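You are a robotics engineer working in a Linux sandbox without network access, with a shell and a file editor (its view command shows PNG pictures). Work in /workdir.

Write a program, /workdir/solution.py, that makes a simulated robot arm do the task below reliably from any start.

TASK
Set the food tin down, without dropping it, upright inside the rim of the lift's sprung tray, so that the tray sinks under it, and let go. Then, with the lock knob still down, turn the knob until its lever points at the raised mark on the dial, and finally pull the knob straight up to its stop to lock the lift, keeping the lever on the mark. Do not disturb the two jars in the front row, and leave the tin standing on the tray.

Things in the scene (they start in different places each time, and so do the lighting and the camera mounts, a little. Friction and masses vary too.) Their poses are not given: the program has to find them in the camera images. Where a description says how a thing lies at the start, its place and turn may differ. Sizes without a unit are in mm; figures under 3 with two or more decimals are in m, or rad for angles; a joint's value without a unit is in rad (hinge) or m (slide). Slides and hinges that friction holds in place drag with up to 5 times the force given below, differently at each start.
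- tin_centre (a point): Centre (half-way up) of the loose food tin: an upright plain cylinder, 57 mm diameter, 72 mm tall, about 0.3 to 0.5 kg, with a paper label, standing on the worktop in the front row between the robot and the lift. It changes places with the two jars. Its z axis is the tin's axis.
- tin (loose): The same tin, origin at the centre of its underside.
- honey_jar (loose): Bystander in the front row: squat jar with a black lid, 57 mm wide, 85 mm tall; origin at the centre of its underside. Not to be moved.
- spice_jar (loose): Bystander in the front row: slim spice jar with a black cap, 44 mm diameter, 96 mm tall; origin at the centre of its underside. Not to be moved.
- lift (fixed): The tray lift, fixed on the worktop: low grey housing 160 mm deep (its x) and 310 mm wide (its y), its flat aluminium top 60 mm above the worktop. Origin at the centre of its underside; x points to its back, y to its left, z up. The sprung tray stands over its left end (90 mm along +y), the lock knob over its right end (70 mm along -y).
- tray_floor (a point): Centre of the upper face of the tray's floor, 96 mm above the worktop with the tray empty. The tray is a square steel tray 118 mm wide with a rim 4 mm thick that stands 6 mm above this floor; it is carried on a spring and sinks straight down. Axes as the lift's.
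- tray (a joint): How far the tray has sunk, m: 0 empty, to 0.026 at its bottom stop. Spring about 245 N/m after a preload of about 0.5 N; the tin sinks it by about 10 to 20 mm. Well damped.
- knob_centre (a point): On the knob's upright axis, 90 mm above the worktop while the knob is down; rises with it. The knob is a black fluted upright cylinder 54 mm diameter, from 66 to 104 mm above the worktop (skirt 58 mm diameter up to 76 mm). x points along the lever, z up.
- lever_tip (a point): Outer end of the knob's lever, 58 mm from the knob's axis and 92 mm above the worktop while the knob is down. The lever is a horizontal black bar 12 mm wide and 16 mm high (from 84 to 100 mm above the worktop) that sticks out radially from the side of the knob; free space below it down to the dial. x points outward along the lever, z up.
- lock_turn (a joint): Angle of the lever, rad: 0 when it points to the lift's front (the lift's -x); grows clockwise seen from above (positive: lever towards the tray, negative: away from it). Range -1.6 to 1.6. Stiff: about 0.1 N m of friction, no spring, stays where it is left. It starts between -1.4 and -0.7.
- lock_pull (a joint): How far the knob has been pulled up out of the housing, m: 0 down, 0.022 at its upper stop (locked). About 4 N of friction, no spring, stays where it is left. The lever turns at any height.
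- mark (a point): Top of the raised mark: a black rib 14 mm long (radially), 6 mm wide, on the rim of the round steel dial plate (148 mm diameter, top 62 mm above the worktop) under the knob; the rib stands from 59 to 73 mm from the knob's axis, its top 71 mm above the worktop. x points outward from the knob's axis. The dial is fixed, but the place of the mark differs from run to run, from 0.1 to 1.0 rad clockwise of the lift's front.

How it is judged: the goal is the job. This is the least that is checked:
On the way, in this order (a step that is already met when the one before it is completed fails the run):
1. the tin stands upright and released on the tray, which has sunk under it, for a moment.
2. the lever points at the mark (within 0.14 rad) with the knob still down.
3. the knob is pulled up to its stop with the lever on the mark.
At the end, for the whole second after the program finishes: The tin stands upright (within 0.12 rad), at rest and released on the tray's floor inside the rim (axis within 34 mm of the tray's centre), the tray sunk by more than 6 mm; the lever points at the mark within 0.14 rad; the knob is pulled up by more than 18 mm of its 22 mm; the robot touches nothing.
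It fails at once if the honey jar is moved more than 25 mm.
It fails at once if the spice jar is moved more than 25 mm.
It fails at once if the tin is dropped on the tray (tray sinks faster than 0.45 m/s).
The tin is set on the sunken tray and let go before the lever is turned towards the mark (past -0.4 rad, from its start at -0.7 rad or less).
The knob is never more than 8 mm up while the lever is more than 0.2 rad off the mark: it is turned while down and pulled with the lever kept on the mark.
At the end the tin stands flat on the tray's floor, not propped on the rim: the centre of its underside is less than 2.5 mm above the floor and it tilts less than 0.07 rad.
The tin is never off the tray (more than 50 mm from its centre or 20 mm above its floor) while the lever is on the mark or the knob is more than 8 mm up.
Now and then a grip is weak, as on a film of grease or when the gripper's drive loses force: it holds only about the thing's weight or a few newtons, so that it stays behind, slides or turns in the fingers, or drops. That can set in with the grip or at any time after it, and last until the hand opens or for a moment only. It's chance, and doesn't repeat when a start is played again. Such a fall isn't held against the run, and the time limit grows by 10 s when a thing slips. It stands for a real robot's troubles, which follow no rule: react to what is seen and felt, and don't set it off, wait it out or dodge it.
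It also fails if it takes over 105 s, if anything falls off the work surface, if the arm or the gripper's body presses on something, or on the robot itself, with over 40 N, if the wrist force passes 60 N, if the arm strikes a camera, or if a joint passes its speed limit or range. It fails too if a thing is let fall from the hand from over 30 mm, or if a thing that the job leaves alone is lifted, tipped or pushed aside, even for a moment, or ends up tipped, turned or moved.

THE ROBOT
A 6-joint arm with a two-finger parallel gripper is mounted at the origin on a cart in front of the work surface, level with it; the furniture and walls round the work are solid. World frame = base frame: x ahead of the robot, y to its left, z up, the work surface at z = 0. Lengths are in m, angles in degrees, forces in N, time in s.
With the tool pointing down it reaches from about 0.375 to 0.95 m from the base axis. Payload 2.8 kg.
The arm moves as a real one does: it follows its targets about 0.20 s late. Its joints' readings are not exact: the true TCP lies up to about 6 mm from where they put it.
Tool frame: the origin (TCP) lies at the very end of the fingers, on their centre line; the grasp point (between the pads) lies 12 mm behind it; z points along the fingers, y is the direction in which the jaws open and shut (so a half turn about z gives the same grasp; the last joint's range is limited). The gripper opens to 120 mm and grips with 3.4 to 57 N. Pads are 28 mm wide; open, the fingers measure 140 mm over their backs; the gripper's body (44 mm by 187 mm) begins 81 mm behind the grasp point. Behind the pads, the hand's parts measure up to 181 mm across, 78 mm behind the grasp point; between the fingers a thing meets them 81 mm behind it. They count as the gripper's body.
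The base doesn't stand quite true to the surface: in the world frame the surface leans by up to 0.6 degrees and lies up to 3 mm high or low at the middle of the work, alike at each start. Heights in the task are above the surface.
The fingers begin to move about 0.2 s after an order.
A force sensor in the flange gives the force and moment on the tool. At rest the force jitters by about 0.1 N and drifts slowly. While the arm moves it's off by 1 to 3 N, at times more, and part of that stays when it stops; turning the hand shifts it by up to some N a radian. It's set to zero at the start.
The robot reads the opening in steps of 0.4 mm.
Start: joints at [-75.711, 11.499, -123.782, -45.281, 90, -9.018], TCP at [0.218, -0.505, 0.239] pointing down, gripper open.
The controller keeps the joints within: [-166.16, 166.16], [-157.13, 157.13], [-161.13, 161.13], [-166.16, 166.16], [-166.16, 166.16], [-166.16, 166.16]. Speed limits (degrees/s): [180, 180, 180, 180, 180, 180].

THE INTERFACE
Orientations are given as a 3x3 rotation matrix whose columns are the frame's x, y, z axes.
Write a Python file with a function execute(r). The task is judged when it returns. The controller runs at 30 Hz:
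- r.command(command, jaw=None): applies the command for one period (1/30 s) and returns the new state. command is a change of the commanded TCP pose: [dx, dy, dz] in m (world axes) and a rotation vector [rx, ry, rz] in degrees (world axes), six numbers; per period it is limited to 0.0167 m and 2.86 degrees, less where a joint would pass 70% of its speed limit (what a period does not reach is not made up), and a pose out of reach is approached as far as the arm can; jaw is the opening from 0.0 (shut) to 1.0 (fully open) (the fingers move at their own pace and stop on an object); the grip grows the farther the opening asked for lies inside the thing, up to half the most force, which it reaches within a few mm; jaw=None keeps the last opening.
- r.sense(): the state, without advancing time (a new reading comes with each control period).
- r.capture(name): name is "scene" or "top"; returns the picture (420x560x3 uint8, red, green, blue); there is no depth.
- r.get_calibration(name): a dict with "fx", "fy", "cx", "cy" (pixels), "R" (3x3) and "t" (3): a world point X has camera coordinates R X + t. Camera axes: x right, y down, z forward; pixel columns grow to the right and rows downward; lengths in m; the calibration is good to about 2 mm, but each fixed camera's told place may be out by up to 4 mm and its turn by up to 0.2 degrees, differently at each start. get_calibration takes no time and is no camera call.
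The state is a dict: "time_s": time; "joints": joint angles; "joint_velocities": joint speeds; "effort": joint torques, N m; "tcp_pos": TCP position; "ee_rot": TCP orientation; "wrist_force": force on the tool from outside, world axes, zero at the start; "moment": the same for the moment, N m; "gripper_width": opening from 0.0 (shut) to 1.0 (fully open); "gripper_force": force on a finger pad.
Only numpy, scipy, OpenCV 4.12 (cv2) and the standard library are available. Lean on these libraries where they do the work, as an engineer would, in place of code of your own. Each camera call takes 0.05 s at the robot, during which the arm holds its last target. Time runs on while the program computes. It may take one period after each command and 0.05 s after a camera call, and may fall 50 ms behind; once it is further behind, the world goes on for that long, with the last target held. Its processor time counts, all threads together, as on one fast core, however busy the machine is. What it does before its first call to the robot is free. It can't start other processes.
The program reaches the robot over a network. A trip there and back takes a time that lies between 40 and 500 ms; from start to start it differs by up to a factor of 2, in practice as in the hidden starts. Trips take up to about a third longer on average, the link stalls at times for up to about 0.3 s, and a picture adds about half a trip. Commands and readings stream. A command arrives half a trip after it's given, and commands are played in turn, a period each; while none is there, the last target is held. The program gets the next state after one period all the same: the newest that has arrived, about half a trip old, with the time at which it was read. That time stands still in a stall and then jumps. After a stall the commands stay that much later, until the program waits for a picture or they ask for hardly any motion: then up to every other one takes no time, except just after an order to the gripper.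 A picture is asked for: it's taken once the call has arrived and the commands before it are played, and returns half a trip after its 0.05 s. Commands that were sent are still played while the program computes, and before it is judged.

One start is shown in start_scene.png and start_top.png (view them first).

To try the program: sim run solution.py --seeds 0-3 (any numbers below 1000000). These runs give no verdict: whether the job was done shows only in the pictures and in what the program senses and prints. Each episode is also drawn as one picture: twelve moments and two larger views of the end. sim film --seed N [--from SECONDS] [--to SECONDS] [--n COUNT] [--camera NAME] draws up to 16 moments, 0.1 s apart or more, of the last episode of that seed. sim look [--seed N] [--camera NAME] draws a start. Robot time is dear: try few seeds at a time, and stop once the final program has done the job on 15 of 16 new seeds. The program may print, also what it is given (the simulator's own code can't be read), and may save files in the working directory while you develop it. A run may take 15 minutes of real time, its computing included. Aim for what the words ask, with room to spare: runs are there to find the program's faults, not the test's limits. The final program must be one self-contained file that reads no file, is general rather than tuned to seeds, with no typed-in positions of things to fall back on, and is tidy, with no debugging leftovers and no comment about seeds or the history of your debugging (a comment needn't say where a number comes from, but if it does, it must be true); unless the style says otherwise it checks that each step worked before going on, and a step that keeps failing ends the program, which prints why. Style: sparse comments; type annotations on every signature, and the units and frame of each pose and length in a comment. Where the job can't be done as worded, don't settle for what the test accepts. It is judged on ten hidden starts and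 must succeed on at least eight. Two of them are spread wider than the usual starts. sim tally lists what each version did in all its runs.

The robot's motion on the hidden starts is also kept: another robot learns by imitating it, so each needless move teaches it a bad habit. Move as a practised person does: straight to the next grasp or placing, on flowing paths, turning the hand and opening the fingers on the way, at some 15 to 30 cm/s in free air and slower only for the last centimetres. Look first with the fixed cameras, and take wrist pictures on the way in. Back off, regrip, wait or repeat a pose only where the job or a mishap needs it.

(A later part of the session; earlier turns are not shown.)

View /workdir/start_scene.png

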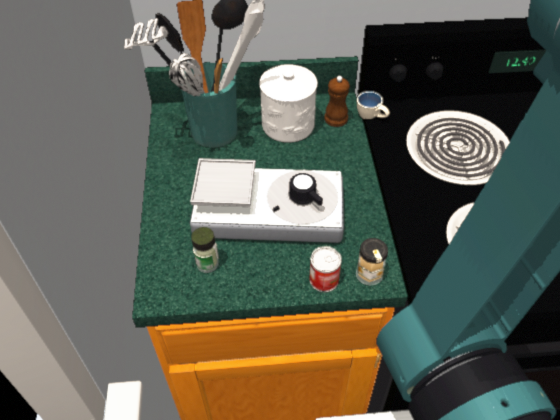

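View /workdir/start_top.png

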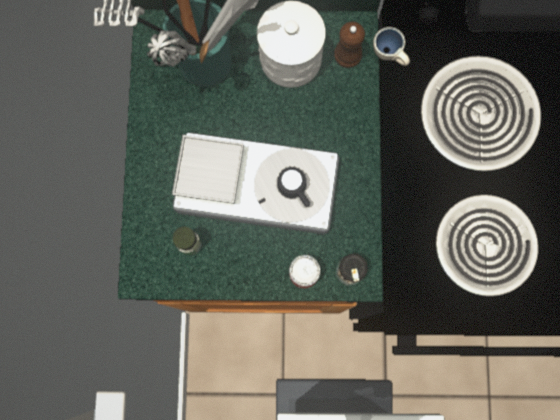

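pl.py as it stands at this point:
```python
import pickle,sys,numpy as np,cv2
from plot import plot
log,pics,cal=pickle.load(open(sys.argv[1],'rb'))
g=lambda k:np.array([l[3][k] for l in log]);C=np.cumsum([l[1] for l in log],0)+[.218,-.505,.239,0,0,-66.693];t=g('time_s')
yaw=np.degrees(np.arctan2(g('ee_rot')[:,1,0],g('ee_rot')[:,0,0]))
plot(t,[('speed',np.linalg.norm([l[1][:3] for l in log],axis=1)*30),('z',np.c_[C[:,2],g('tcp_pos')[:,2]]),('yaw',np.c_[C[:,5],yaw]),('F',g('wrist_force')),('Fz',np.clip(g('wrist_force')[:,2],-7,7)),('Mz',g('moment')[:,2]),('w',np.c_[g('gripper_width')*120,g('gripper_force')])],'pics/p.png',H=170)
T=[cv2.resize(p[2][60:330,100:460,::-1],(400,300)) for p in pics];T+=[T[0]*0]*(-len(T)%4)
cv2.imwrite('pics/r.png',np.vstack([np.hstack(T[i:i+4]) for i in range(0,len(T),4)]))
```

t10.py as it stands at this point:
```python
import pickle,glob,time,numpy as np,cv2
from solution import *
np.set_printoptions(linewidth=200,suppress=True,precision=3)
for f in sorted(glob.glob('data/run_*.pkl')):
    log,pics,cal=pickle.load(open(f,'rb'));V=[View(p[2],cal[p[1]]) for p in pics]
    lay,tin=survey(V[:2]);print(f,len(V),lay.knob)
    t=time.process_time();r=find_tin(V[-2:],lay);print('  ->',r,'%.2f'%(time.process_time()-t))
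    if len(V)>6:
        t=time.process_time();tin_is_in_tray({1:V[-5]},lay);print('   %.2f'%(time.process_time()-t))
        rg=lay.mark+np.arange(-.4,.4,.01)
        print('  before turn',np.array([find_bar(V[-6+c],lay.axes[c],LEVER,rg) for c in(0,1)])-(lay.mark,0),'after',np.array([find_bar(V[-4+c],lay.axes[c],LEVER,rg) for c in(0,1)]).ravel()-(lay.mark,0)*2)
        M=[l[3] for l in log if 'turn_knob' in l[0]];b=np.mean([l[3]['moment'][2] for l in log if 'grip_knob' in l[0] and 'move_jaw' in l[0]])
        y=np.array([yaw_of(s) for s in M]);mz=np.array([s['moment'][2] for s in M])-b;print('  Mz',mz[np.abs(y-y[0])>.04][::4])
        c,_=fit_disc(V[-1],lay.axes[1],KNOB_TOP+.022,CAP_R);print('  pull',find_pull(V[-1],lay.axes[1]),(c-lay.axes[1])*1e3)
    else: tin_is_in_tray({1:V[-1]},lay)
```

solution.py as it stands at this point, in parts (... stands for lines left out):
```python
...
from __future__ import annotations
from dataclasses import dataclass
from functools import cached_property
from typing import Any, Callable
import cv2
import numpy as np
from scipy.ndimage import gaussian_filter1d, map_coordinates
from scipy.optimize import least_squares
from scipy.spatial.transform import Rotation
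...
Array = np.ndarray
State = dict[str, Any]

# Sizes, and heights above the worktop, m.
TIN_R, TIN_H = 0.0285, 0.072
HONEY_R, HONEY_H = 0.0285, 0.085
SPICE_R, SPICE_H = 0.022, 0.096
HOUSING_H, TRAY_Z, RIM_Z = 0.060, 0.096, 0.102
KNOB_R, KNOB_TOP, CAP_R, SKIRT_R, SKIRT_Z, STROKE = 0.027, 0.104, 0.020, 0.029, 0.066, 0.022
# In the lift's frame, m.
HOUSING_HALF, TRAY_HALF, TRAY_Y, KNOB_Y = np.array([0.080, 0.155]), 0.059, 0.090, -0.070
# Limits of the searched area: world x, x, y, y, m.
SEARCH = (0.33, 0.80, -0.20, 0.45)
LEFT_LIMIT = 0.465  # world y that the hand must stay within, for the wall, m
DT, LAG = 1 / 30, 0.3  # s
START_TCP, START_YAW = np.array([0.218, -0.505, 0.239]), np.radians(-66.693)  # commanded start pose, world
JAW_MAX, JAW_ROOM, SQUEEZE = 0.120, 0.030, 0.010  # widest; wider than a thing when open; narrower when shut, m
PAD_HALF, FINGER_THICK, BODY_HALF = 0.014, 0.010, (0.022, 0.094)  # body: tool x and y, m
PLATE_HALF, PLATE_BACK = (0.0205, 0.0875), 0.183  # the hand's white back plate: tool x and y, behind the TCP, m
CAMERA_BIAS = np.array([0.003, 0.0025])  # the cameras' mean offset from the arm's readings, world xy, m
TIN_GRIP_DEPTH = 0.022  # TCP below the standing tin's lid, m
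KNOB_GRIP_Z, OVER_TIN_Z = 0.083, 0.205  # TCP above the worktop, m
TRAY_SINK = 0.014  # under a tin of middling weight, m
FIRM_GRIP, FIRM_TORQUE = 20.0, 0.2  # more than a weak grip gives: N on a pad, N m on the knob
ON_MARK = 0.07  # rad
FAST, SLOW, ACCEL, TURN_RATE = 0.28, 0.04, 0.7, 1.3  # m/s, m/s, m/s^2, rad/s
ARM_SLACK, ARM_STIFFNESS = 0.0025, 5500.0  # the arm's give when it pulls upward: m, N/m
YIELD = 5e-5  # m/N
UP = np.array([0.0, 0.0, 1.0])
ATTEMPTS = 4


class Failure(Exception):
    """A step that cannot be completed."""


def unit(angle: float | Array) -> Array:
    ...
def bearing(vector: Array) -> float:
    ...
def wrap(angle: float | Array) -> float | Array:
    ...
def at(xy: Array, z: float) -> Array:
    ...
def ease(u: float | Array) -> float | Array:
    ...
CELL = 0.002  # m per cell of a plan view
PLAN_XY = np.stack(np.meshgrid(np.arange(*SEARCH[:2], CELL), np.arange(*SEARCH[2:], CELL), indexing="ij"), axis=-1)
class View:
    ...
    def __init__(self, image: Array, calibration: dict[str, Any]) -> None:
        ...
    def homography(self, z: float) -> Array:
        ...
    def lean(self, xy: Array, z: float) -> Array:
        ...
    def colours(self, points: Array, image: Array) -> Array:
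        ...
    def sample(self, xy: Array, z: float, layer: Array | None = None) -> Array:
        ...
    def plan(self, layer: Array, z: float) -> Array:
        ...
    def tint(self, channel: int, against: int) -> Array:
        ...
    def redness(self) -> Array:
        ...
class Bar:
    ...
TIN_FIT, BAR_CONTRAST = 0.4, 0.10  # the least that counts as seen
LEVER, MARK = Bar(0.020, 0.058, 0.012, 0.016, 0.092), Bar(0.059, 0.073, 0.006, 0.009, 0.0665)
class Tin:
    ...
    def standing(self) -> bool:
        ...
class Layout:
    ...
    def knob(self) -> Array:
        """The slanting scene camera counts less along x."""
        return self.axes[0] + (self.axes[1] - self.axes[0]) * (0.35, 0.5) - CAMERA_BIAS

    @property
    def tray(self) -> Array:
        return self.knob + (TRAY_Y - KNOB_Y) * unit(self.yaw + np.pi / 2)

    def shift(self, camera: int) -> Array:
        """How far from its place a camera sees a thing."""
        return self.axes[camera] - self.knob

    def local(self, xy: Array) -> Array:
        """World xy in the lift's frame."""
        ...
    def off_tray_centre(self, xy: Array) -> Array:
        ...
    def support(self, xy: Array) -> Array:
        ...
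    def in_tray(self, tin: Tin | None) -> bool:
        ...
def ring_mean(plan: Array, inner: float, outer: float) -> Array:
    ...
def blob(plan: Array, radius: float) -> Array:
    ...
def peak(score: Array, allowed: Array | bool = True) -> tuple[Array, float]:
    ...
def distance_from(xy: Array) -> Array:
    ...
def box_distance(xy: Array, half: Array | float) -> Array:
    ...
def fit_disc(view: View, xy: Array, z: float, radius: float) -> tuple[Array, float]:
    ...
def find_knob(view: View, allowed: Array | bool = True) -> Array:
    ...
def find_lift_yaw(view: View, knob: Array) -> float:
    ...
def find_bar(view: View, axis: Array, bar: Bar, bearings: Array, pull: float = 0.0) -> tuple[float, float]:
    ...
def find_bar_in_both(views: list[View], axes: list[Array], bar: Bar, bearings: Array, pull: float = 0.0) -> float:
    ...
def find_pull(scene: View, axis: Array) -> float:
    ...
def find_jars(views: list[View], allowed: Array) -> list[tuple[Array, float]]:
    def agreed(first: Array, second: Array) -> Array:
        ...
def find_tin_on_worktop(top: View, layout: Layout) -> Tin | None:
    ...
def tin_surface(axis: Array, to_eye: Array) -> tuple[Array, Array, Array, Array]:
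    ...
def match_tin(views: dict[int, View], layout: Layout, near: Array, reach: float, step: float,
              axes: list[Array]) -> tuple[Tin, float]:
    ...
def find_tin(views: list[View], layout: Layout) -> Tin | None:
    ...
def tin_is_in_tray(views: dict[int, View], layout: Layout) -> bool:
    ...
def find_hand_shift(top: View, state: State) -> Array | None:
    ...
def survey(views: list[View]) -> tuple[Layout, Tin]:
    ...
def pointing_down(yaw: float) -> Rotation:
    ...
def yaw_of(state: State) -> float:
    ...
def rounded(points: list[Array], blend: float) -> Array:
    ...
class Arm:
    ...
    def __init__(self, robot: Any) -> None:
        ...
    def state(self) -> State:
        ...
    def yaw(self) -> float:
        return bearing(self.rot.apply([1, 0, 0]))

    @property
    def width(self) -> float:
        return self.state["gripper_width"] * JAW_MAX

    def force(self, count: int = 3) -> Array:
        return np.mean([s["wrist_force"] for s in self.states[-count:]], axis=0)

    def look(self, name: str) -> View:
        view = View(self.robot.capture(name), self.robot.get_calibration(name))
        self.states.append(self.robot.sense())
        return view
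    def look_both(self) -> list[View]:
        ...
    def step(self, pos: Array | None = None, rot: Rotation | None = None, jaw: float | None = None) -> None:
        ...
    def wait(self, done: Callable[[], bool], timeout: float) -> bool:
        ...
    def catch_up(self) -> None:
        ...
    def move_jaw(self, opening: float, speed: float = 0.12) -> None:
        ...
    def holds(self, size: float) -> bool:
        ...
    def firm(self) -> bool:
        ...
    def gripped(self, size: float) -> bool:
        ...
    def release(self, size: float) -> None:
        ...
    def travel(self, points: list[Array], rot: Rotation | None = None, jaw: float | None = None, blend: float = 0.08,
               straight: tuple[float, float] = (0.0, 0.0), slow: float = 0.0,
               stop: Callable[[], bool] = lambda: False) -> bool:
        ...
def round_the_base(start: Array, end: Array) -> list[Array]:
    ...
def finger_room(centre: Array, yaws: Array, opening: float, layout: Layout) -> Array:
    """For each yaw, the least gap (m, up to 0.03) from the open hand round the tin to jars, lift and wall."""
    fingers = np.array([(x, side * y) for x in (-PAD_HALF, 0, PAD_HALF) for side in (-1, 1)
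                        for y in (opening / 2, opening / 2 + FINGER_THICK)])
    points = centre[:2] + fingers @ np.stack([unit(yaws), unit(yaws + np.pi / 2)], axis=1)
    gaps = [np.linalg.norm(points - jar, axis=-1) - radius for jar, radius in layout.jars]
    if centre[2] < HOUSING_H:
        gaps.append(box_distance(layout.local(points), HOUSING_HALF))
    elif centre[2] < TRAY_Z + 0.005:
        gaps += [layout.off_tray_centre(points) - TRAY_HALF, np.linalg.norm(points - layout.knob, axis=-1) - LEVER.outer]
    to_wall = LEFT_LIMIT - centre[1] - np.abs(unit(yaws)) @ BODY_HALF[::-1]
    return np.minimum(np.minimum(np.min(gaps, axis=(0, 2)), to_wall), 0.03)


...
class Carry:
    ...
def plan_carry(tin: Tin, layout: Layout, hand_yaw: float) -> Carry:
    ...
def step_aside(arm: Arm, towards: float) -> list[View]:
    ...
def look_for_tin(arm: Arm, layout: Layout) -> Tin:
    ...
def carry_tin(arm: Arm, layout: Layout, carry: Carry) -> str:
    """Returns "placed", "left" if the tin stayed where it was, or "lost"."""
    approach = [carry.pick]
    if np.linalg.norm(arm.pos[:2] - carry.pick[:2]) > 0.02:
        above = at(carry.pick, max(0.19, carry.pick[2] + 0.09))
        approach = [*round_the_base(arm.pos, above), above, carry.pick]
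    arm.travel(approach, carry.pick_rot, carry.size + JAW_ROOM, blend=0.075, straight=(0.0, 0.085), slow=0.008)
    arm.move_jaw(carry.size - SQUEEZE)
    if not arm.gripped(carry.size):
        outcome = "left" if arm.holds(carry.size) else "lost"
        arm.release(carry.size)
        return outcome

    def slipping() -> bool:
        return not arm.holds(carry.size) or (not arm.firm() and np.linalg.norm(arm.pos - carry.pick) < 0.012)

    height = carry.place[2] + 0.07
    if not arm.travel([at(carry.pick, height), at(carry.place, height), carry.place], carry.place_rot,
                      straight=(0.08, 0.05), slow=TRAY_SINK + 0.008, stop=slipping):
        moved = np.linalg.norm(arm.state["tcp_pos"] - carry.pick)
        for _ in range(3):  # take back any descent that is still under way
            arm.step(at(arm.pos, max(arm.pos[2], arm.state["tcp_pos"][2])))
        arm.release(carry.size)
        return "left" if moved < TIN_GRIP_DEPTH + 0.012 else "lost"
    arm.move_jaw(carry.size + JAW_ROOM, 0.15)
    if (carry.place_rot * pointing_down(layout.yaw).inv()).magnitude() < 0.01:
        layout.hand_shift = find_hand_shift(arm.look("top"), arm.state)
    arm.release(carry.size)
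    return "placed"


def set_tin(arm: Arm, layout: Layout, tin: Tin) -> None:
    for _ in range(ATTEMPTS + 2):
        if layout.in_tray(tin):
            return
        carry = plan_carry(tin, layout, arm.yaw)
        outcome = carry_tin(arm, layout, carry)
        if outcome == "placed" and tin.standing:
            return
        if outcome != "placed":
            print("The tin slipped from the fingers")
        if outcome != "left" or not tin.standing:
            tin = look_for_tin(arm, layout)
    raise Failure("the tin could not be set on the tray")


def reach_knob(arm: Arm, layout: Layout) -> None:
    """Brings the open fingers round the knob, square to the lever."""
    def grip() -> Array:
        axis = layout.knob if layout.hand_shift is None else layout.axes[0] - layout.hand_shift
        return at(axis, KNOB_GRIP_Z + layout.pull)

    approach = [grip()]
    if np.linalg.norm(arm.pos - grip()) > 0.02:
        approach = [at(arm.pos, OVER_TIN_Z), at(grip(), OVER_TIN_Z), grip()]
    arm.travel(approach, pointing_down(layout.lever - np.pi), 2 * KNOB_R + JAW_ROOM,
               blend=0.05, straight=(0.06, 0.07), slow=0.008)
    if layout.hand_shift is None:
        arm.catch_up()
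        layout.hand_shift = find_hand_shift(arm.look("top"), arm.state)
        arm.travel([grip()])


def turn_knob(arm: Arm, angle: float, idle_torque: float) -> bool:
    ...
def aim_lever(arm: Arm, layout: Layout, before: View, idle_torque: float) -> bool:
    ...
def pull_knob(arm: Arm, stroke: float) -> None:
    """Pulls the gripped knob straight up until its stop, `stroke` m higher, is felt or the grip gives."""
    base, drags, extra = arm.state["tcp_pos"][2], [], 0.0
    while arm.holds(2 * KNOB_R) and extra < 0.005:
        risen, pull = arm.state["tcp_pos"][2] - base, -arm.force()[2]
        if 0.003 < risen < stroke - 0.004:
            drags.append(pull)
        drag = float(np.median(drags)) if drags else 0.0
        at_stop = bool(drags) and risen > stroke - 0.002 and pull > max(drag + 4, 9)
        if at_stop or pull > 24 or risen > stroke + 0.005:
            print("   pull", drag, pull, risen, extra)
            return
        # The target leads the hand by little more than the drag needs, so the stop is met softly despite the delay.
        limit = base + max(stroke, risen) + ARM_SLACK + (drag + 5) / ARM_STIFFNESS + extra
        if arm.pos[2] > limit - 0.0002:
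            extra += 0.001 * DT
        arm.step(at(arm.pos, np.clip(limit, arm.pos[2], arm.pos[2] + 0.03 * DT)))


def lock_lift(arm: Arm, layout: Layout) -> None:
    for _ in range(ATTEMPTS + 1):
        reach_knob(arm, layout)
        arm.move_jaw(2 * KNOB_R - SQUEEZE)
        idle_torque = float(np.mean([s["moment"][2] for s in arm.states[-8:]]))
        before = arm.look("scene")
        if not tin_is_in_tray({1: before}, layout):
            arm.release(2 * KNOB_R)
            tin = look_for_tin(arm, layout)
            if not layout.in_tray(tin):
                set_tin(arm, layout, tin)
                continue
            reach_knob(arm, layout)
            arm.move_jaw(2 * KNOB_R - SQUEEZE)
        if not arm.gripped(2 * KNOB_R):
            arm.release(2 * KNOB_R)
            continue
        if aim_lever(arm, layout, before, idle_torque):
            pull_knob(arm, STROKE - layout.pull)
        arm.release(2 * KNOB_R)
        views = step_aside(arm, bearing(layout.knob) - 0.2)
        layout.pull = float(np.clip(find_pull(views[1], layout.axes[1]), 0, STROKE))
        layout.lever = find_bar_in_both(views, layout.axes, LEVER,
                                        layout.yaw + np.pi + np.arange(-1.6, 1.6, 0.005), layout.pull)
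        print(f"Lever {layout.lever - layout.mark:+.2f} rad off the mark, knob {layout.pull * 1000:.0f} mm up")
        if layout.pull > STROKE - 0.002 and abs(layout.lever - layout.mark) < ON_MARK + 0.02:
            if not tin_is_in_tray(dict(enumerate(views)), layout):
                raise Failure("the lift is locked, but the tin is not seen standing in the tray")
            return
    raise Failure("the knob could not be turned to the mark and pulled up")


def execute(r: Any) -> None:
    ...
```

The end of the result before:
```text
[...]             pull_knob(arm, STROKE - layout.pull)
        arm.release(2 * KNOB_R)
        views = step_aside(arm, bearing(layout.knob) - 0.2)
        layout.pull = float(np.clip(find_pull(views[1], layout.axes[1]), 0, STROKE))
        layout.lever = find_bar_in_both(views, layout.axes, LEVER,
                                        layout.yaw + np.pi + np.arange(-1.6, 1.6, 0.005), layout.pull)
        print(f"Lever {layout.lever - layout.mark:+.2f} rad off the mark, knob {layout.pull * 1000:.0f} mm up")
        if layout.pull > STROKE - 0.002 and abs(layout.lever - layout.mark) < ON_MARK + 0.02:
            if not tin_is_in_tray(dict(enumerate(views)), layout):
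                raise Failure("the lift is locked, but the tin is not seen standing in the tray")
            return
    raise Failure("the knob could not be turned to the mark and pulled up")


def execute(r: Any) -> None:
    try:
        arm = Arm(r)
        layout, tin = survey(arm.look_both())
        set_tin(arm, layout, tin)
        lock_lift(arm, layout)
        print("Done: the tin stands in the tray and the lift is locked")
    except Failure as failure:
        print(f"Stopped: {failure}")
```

```bash
cd /workdir; python3 - <<'E'
import re
s=open('solution.py').read()
def rep(a,b):
    global s
    assert s.count(a)==1,a
    s=s.replace(a,b)
s=re.sub(r' *print\("   .*\n','',s)
rep("HOUSING_H, TRAY_Z, RIM_Z = 0.060, 0.096, 0.102","HOUSING_H, TRAY_Z = 0.060, 0.096")
rep("ATTEMPTS = 4","ATTEMPTS = 5")
rep("ATTEMPTS + 2","ATTEMPTS");rep("ATTEMPTS + 1","ATTEMPTS")
rep("YIELD = 5e-5  # m/N","YIELD = 5e-5  # how far the target gives way to a force while turning, m/N")
rep('''        at_stop = bool(drags) and risen > stroke - 0.002 and pull > max(drag + 4, 9)
        if at_stop or pull > 24 or risen > stroke + 0.005:''','''        at_stop = risen > stroke - 0.002 and pull > (max(drag + 4, 9) if drags else 22)
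        if at_stop or pull > 28 or risen > stroke + 0.005:''')
rep('''    def shift(self, camera''','''    @property
    def knob_grip(self) -> Array:
        """The TCP on the knob, placed by the sighting of the hand if there is a plausible one."""
        sighted = self.knob if self.hand_shift is None else self.axes[0] - self.hand_shift
        return at(sighted if np.linalg.norm(sighted - self.knob) < 0.012 else self.knob, KNOB_GRIP_Z + self.pull)

    def shift(self, camera''')
i=s.index("    def grip() -> Array:");j=s.index("    arm.travel(approach, pointing_down(layout.lever")
s=s[:i]+'''    grip = layout.knob_grip
    approach = [grip]
    if np.linalg.norm(arm.pos - grip) > 0.02:
        approach = [at(arm.pos, OVER_TIN_Z), at(grip, OVER_TIN_Z), grip]
'''+s[j:]
rep("arm.travel([grip()])","arm.travel([layout.knob_grip])")
rep('''    if (carry.place_rot * pointing''','''    # Square to the lift, the hand shows its back plate to the top camera while the fingers open.
    if (carry.place_rot * pointing''')
rep('''        gaps += [layout.off_tray_centre(points) - TRAY_HALF, np.linalg.norm(points - layout.knob, axis=-1) - LEVER.outer]
''','''        gaps.append(layout.off_tray_centre(points) - TRAY_HALF)
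        gaps.append(np.linalg.norm(points - layout.knob, axis=-1) - LEVER.outer)
''')
rep('''    def force(self, count: int = 3) -> Array:
        return np.mean([s["wrist_force"] for s in self.states[-count:]], axis=0)''','''    def force(self) -> Array:
        return np.mean([s["wrist_force"] for s in self.states[-3:]], axis=0)''')
open('solution.py','w').write(s)
E
awk 'length>120' solution.py; grep -n print solution.py
cat > t14.py <<'E'
import pickle,glob,numpy as np,cv2
from solution import *
for f in sorted(glob.glob('data/run_*.pkl')):
    log,pics,cal=pickle.load(open(f,'rb'));V=[View(p[2],cal[p[1]]) for p in pics];lay,tin=survey(V[:2]);o=[]
    for c,r in lay.jars:
        G=np.stack(np.meshgrid(np.arange(-.05,.05,.0005),np.arange(-.05,.05,.0005),indexing='ij'),-1)+c
        best=(0,0)
        for k in (0,1):
            a,b=(np.log(v.sample(G,.07)+20).astype(np.float32) for v in (V[k],V[-2+k]))
            m=cv2.matchTemplate(b,a[40:-40,40:-40],cv2.TM_CCOEFF_NORMED);_,v,_,p=cv2.minMaxLoc(m);best=max(best,(round(v,2),round(float(np.hypot(p[0]-40,p[1]-40))*.5,1)))
        o.append(best)
    print(f[9:],o,end=' | ')
E
python3 t14.py; echo; sim run solution.py --seeds 100-107
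```

```text
691:            print("The tin slipped from the fingers")
792:        print(f"Lever {layout.lever - layout.mark:+.2f} rad off the mark, knob {layout.pull * 1000:.0f} mm up")
806:        print("Done: the tin stands in the tray and the lift is locked")
808:        print(f"Stopped: {failure}")
0.12342_18725.pkl [(0.94, 0.7), (0.94, 0.0)] | 0.12524_18628.pkl [(1.0, 0.0), (0.98, 0.0)] | 0.12705_17895.pkl [(0.99, 0.0), (1.0, 0.0)] | 0.13128_18122.pkl [(1.0, 0.0), (1.0, 0.0)] | 0.13379_18099.pkl [(1.0, 0.0), (1.0, 0.0)] | 0.13928_17883.pkl [(1.0, 0.0), (0.99, 0.0)] | 0.13928_18700.pkl [(0.22, 4.6), (0.56, 20.7)] | 0.13973_18112.pkl [(1.0, 0.0), (1.0, 0.0)] | 0.13973_18696.pkl [(0.94, 0.0), (0.99, 0.0)] | 0.14561_18731.pkl [(1.0, 0.0), (0.92, 0.5)] | 0.14811_18112.pkl [(1.0, 0.0), (1.0, 0.0)] | 0.15562_18678.pkl [(1.0, 0.0), (0.99, 0.0)] | 0.15725_17808.pkl [(1.0, 0.0), (0.98, 0.0)] | 0.15792_18119.pkl [(1.0, 0.0), (1.0, 0.0)] | 0.16947_18631.pkl [(1.0, 0.0), (1.0, 0.0)] | 0.17122_17888.pkl [(0.92, 0.0), (1.0, 0.0)] | 0.17142_18121.pkl [(1.0, 0.0), (0.71, 0.7)] | 0.17259_18100.pkl [(0.98, 0.0), (0.99, 0.0)] | 0.17259_18629.pkl [(0.99, 0.0), (0.99, 0.0)] | 0.18082_18728.pkl [(0.99, 0.0), (0.9, 0.5)] | 0.18380_18628.pkl [(1.0, 0.0), (0.95, 0.0)] | 0.18452_17887.pkl [(1.0, 0.0), (1.0, 0.0)] | 0.19776_17893.pkl [(1.0, 0.0), (1.0, 0.0)] | 0.19900_18119.pkl [(1.0, 0.0), (0.95, 0.7)] | 
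seed 100: ran (19.52 s, 0.28 s of it while the program computed)
  peaks (forces smoothed over 0.04 s; joint_speed as a share of its limit): {'wrist_N': 30.5, 'joint_speed': 0.51}
  printed:
    Lever +0.04 rad off the mark, knob 22 mm up
    Done: the tin stands in the tray and the lift is locked
seed 101: ran (18.82 s, 0.28 s of it while the program computed)
  peaks (forces smoothed over 0.04 s; joint_speed as a share of its limit): {'wrist_N': 38.45, 'joint_speed': 0.5}
  printed:
    Lever +0.00 rad off the mark, knob 22 mm up
    Done: the tin stands in the tray and the lift is locked
seed 102: ran (18.32 s, 0.29 s of it while the program computed)
  peaks (forces smoothed over 0.04 s; joint_speed as a share of its limit): {'wrist_N': 29.09, 'joint_speed': 0.48}
  printed:
    Lever +0.02 rad off the mark, knob 22 mm up
    Done: the tin stands in the tray and the lift is locked
seed 103: ran (20.83 s, 0.28 s of it while the program computed)
  peaks (forces smoothed over 0.04 s; joint_speed as a share of its limit): {'wrist_N': 24.94, 'joint_speed': 0.48}
  printed:
    Lever +0.00 rad off the mark, knob 22 mm up
    Done: the tin stands in the tray and the lift is locked
seed 104: ran (19.62 s, 0.26 s of it while the program computed)
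  peaks (forces smoothed over 0.04 s; joint_speed as a share of its limit): {'wrist_N': 28.79, 'joint_speed': 0.48}
  printed:
    Lever +0.03 rad off the mark, knob 22 mm up
    Done: the tin stands in the tray and the lift is locked
seed 105: ran (18.97 s, 0.26 s of it while the program computed)
  peaks (forces smoothed over 0.04 s; joint_speed as a share of its limit): {'wrist_N': 26.63, 'joint_speed': 0.49}
  printed:
    Lever +0.02 rad off the mark, knob 22 mm up
    Done: the tin stands in the tray and the lift is locked
seed 106: ran (17.78 s, 0.28 s of it while the program computed)
  peaks (forces smoothed over 0.04 s; joint_speed as a share of its limit): {'wrist_N': 26.56, 'joint_speed': 0.52}
  printed:
    Lever +0.00 rad off the mark, knob 22 mm up
    Done: the tin stands in the tray and the lift is locked
seed 107: ran (19.37 s, 0.27 s of it while the program computed)
  peaks (forces smoothed over 0.04 s; joint_speed as a share of its limit): {'wrist_N': 34.55, 'joint_speed': 0.48}
  printed:
    Lever +0.00 rad off the mark, knob 22 mm up
    Done: the tin stands in the tray and the lift is locked
seed 100 drawn, picture: /workdir/pics/film_59_100.png
seed 101 drawn, picture: /workdir/pics/film_59_101.png
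seed 102 drawn, picture: /workdir/pics/film_59_102.png
seed 103 drawn, picture: /workdir/pics/film_59_103.png
seed 104 drawn, picture: /workdir/pics/film_59_104.png
seed 105 drawn, picture: /workdir/pics/film_59_105.png
seed 106 drawn, picture: /workdir/pics/film_59_106.png
seed 107 drawn, picture: /workdir/pics/film_59_107.png
8 run
```

```bash
cd /workdir; python3 pl.py data/run_0.13928_18700.pkl; cp pics/r.png pics/c.png; sim run solution.py --seeds 108-115 | grep -v -e drawn -e printed; python3 -c "
import cv2,glob,numpy as np
T=[]
for s in range(100,116):
  im=cv2.imread(sorted(glob.glob(f'pics/film_*_{s}.png'))[-1]);a=cv2.resize(im[60:200,60:230],(255,210));T.append(np.hstack([a,cv2.resize(im[795:1075,720:1060],(255,210))]))
cv2.imwrite('pics/r.png',np.vstack([np.hstack(T[i:i+3]+[T[0]*0]*(3-len(T[i:i+3]))) for i in range(0,16,3)]))"
```

View /workdir/pics/c.png

View /workdir/pics/r.png

```text
seed 108: ran (18.98 s, 0.28 s of it while the program computed)
  peaks (forces smoothed over 0.04 s; joint_speed as a share of its limit): {'wrist_N': 21.74, 'joint_speed': 0.5}
    Lever +0.03 rad off the mark, knob 22 mm up
    Done: the tin stands in the tray and the lift is locked
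seed 109: ran (17.78 s, 0.28 s of it while the program computed)
  peaks (forces smoothed over 0.04 s; joint_speed as a share of its limit): {'wrist_N': 29.88, 'joint_speed': 0.51}
    Lever +0.02 rad off the mark, knob 22 mm up
    Done: the tin stands in the tray and the lift is locked
seed 110: ran (19.7 s, 0.26 s of it while the program computed)
  peaks (forces smoothed over 0.04 s; joint_speed as a share of its limit): {'wrist_N': 20.04, 'joint_speed': 0.51}
    Lever +0.02 rad off the mark, knob 22 mm up
    Done: the tin stands in the tray and the lift is locked
seed 111: ran (19.22 s, 0.29 s of it while the program computed)
  peaks (forces smoothed over 0.04 s; joint_speed as a share of its limit): {'wrist_N': 30.66, 'joint_speed': 0.5}
    Lever +0.01 rad off the mark, knob 22 mm up
    Done: the tin stands in the tray and the lift is locked
seed 112: ran (19.75 s, 0.26 s of it while the program computed)
  peaks (forces smoothed over 0.04 s; joint_speed as a share of its limit): {'wrist_N': 34.92, 'joint_speed': 0.49}
    Lever +0.01 rad off the mark, knob 22 mm up
    Done: the tin stands in the tray and the lift is locked
seed 113: ran (19.32 s, 0.26 s of it while the program computed)
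  peaks (forces smoothed over 0.04 s; joint_speed as a share of its limit): {'wrist_N': 25.06, 'joint_speed': 0.51}
    Lever +0.02 rad off the mark, knob 22 mm up
    Done: the tin stands in the tray and the lift is locked
seed 114: ran (19.62 s, 0.27 s of it while the program computed)
  peaks (forces smoothed over 0.04 s; joint_speed as a share of its limit): {'wrist_N': 36.02, 'joint_speed': 0.49}
    Lever +0.02 rad off the mark, knob 22 mm up
    Done: the tin stands in the tray and the lift is locked
seed 115: ran (26.82 s, 0.28 s of it while the program computed)
  peaks (forces smoothed over 0.04 s; joint_speed as a share of its limit): {'wrist_N': 27.86, 'joint_speed': 0.48}
    The tin slipped from the fingers
    Lever +0.02 rad off the mark, knob 22 mm up
    Done: the tin stands in the tray and the lift is locked
8 run
```

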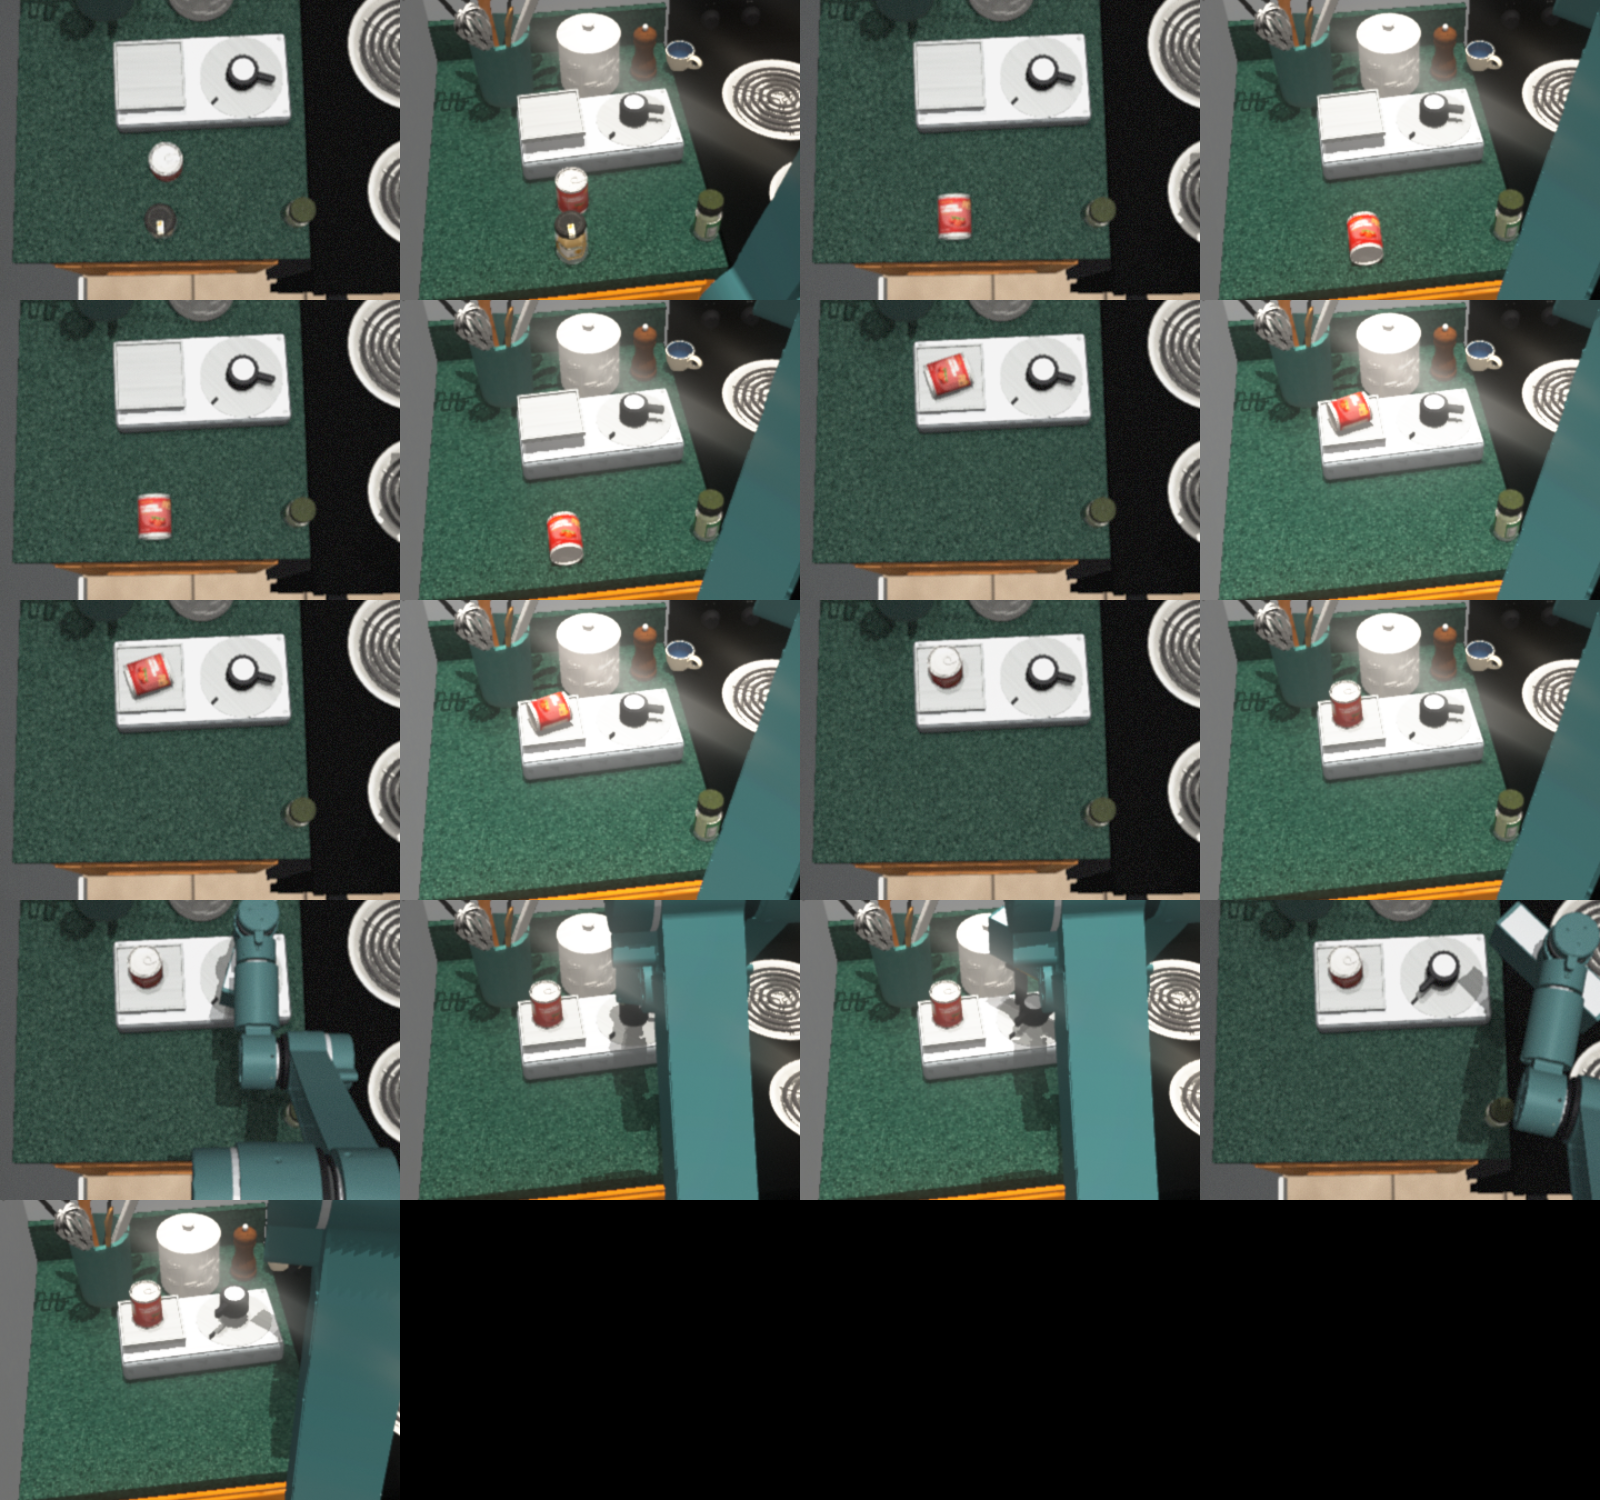

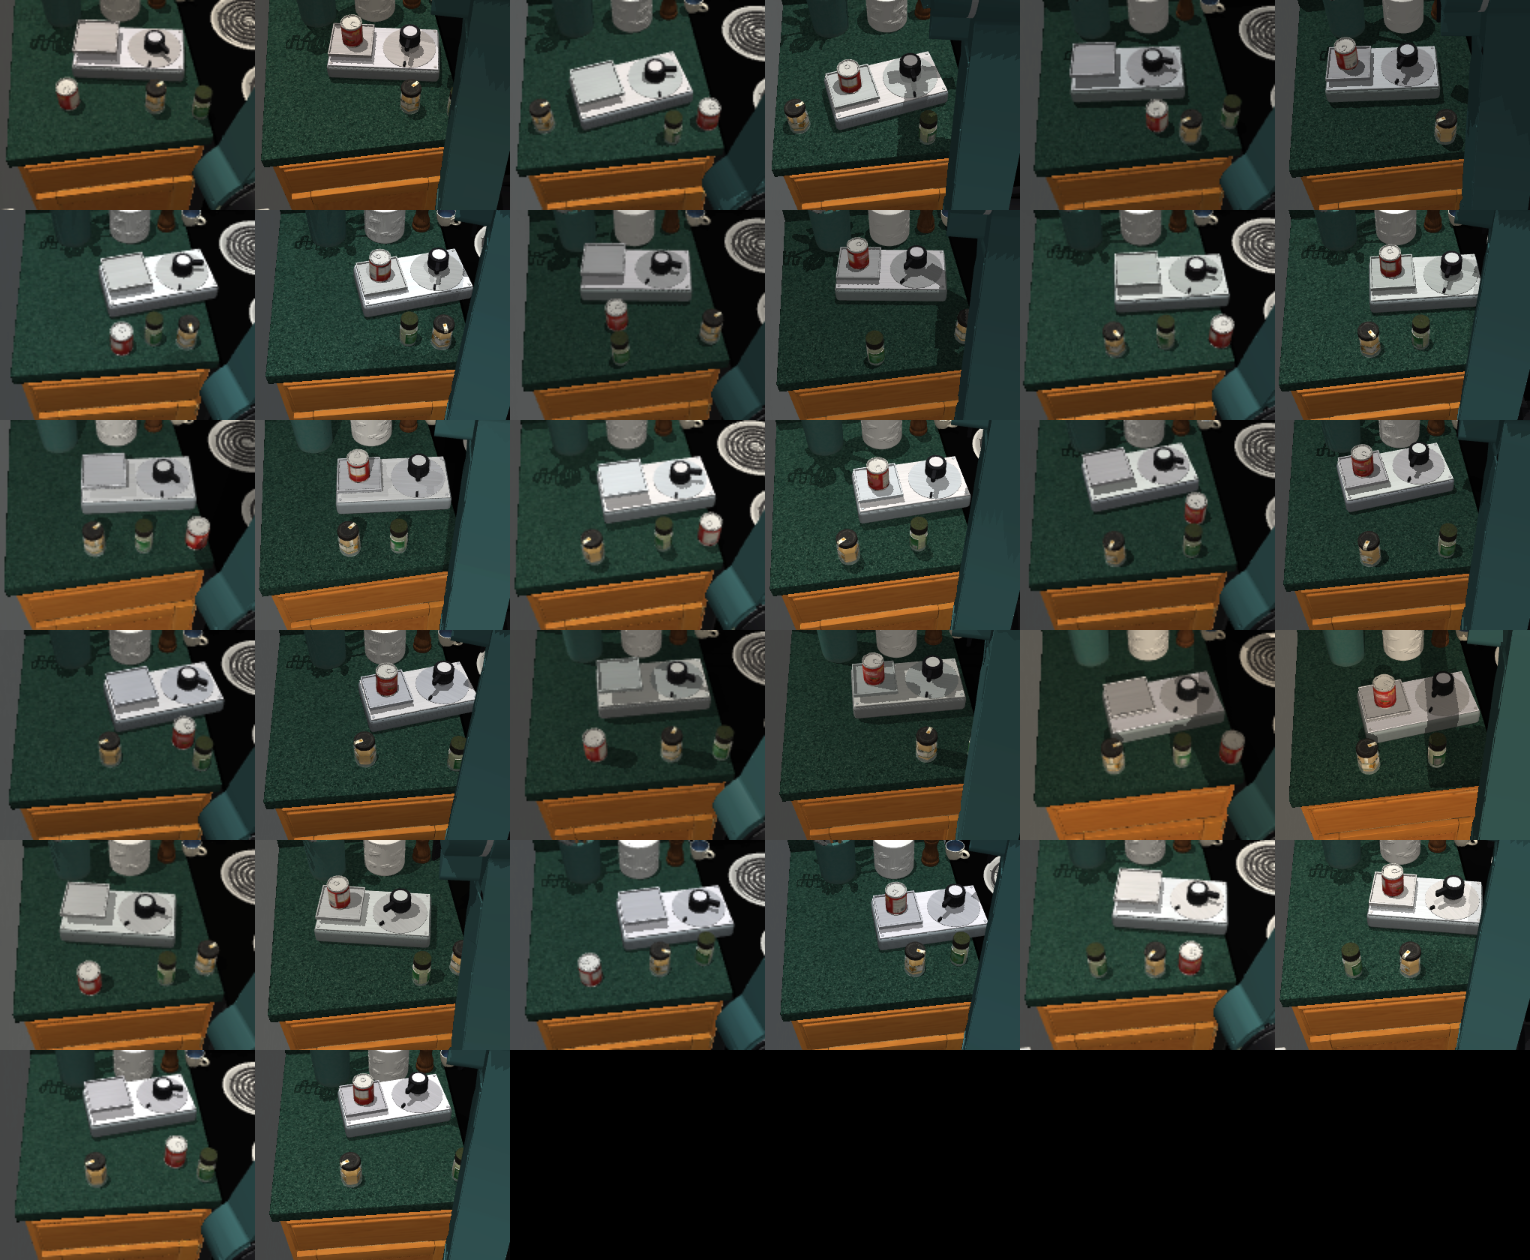

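```bash
cd /workdir; sim film --seed 115 --from 4.4 --to 14 --n 16; python3 -c "
import cv2,glob,numpy as np
T=[cv2.imread(sorted(glob.glob(f'pics/film_*_{s}.png'))[-1])[760:1030,120:520] for s in (100,102,104,109,110,112,113,115)]
cv2.imwrite('pics/r.png',np.vstack([np.hstack(T[:4]),np.hstack(T[4:])]))"; cp $(ls -t pics/part_*_115.png | head -1) pics/c.png; sim tally | tail -15; grep -n -i -e seed -e "open(" solution.py
```

View /workdir/pics/c.png

View /workdir/pics/r.png

```text
picture: /workdir/pics/part_3_115.png
version 1, grab.py: 4 runs, on seeds 0-3; peak wrist force 1 N, highest fall 0 mm, largest shift of a thing to be left alone 0 mm
version 2, grab.py: 20 runs, on seeds 4-23; peak wrist force 1 N, highest fall 0 mm, largest shift of a thing to be left alone 0 mm
version 3, exp1.py: 1 runs, on seeds 3; peak wrist force 58 N, highest fall 0 mm, largest shift of a thing to be left alone 0 mm
version 4, dev.py: 2 runs, on seeds 1,4; peak wrist force 60 N, highest fall 0 mm, largest shift of a thing to be left alone 0 mm
version 5, dev.py: 6 runs, on seeds 4-9; peak wrist force 60 N, highest fall 0 mm, largest shift of a thing to be left alone 0 mm
version 6, dev.py: 2 runs, on seeds 6,23; peak wrist force 32 N, highest fall 0 mm, largest shift of a thing to be left alone 0 mm
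version 7, dev.py: 6 runs, on seeds 10-15; peak wrist force 32 N, highest fall 650 mm, largest shift of a thing to be left alone 0 mm
version 8, dev.py: 4 runs, on seeds 23-26; peak wrist force 35 N, highest fall 0 mm, largest shift of a thing to be left alone 0 mm
version 9, dev.py: 3 runs, on seeds 7,12,19; peak wrist force 44 N, highest fall 930 mm, largest shift of a thing to be left alone 1156 mm
version 10, dev.py: 3 runs, on seeds 27-29; peak wrist force 32 N, highest fall 0 mm, largest shift of a thing to be left alone 0 mm
version 11, solution.py as it stands: 16 runs, on seeds 100-115; peak wrist force 38 N, highest fall 2 mm, largest shift of a thing to be left alone 0 mm
```

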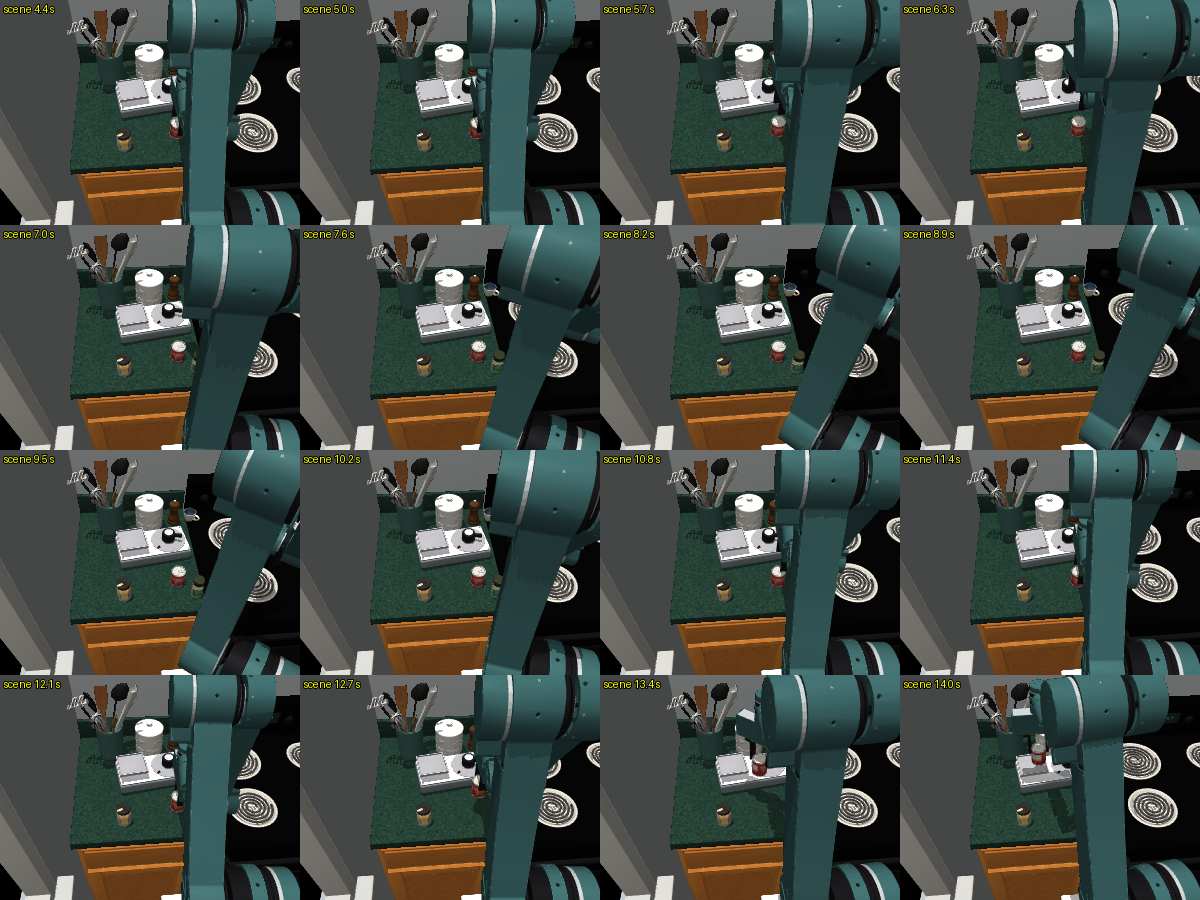

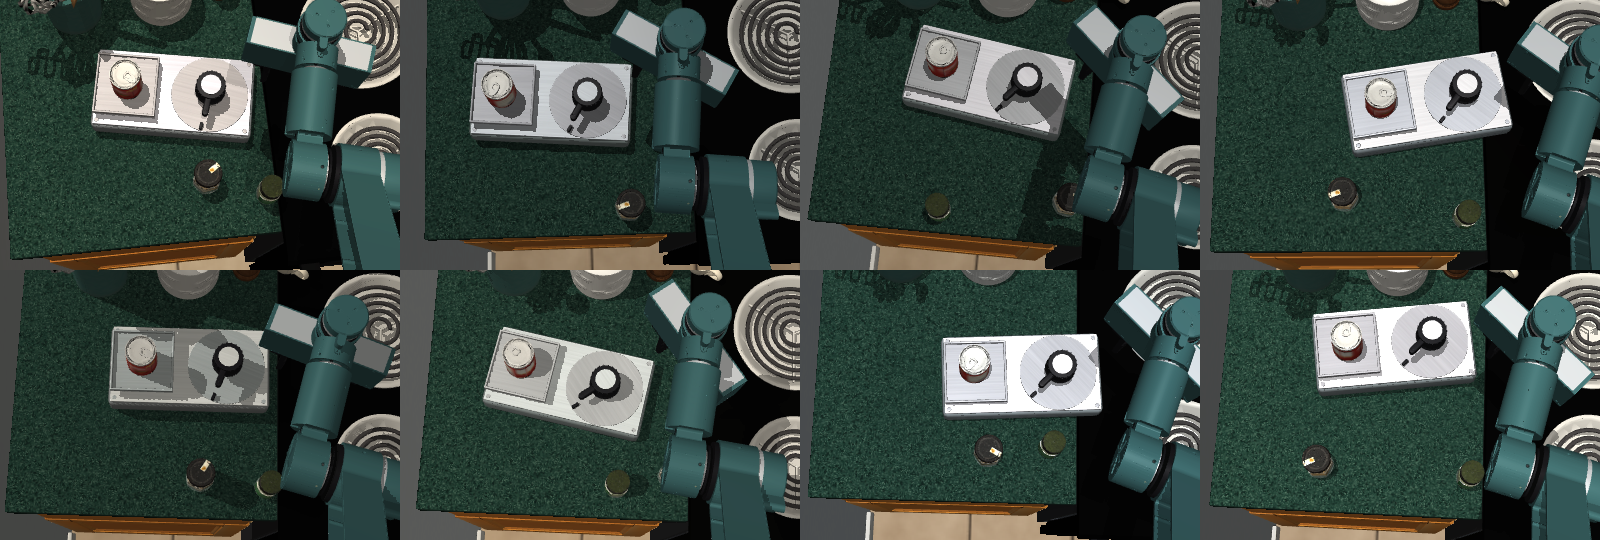

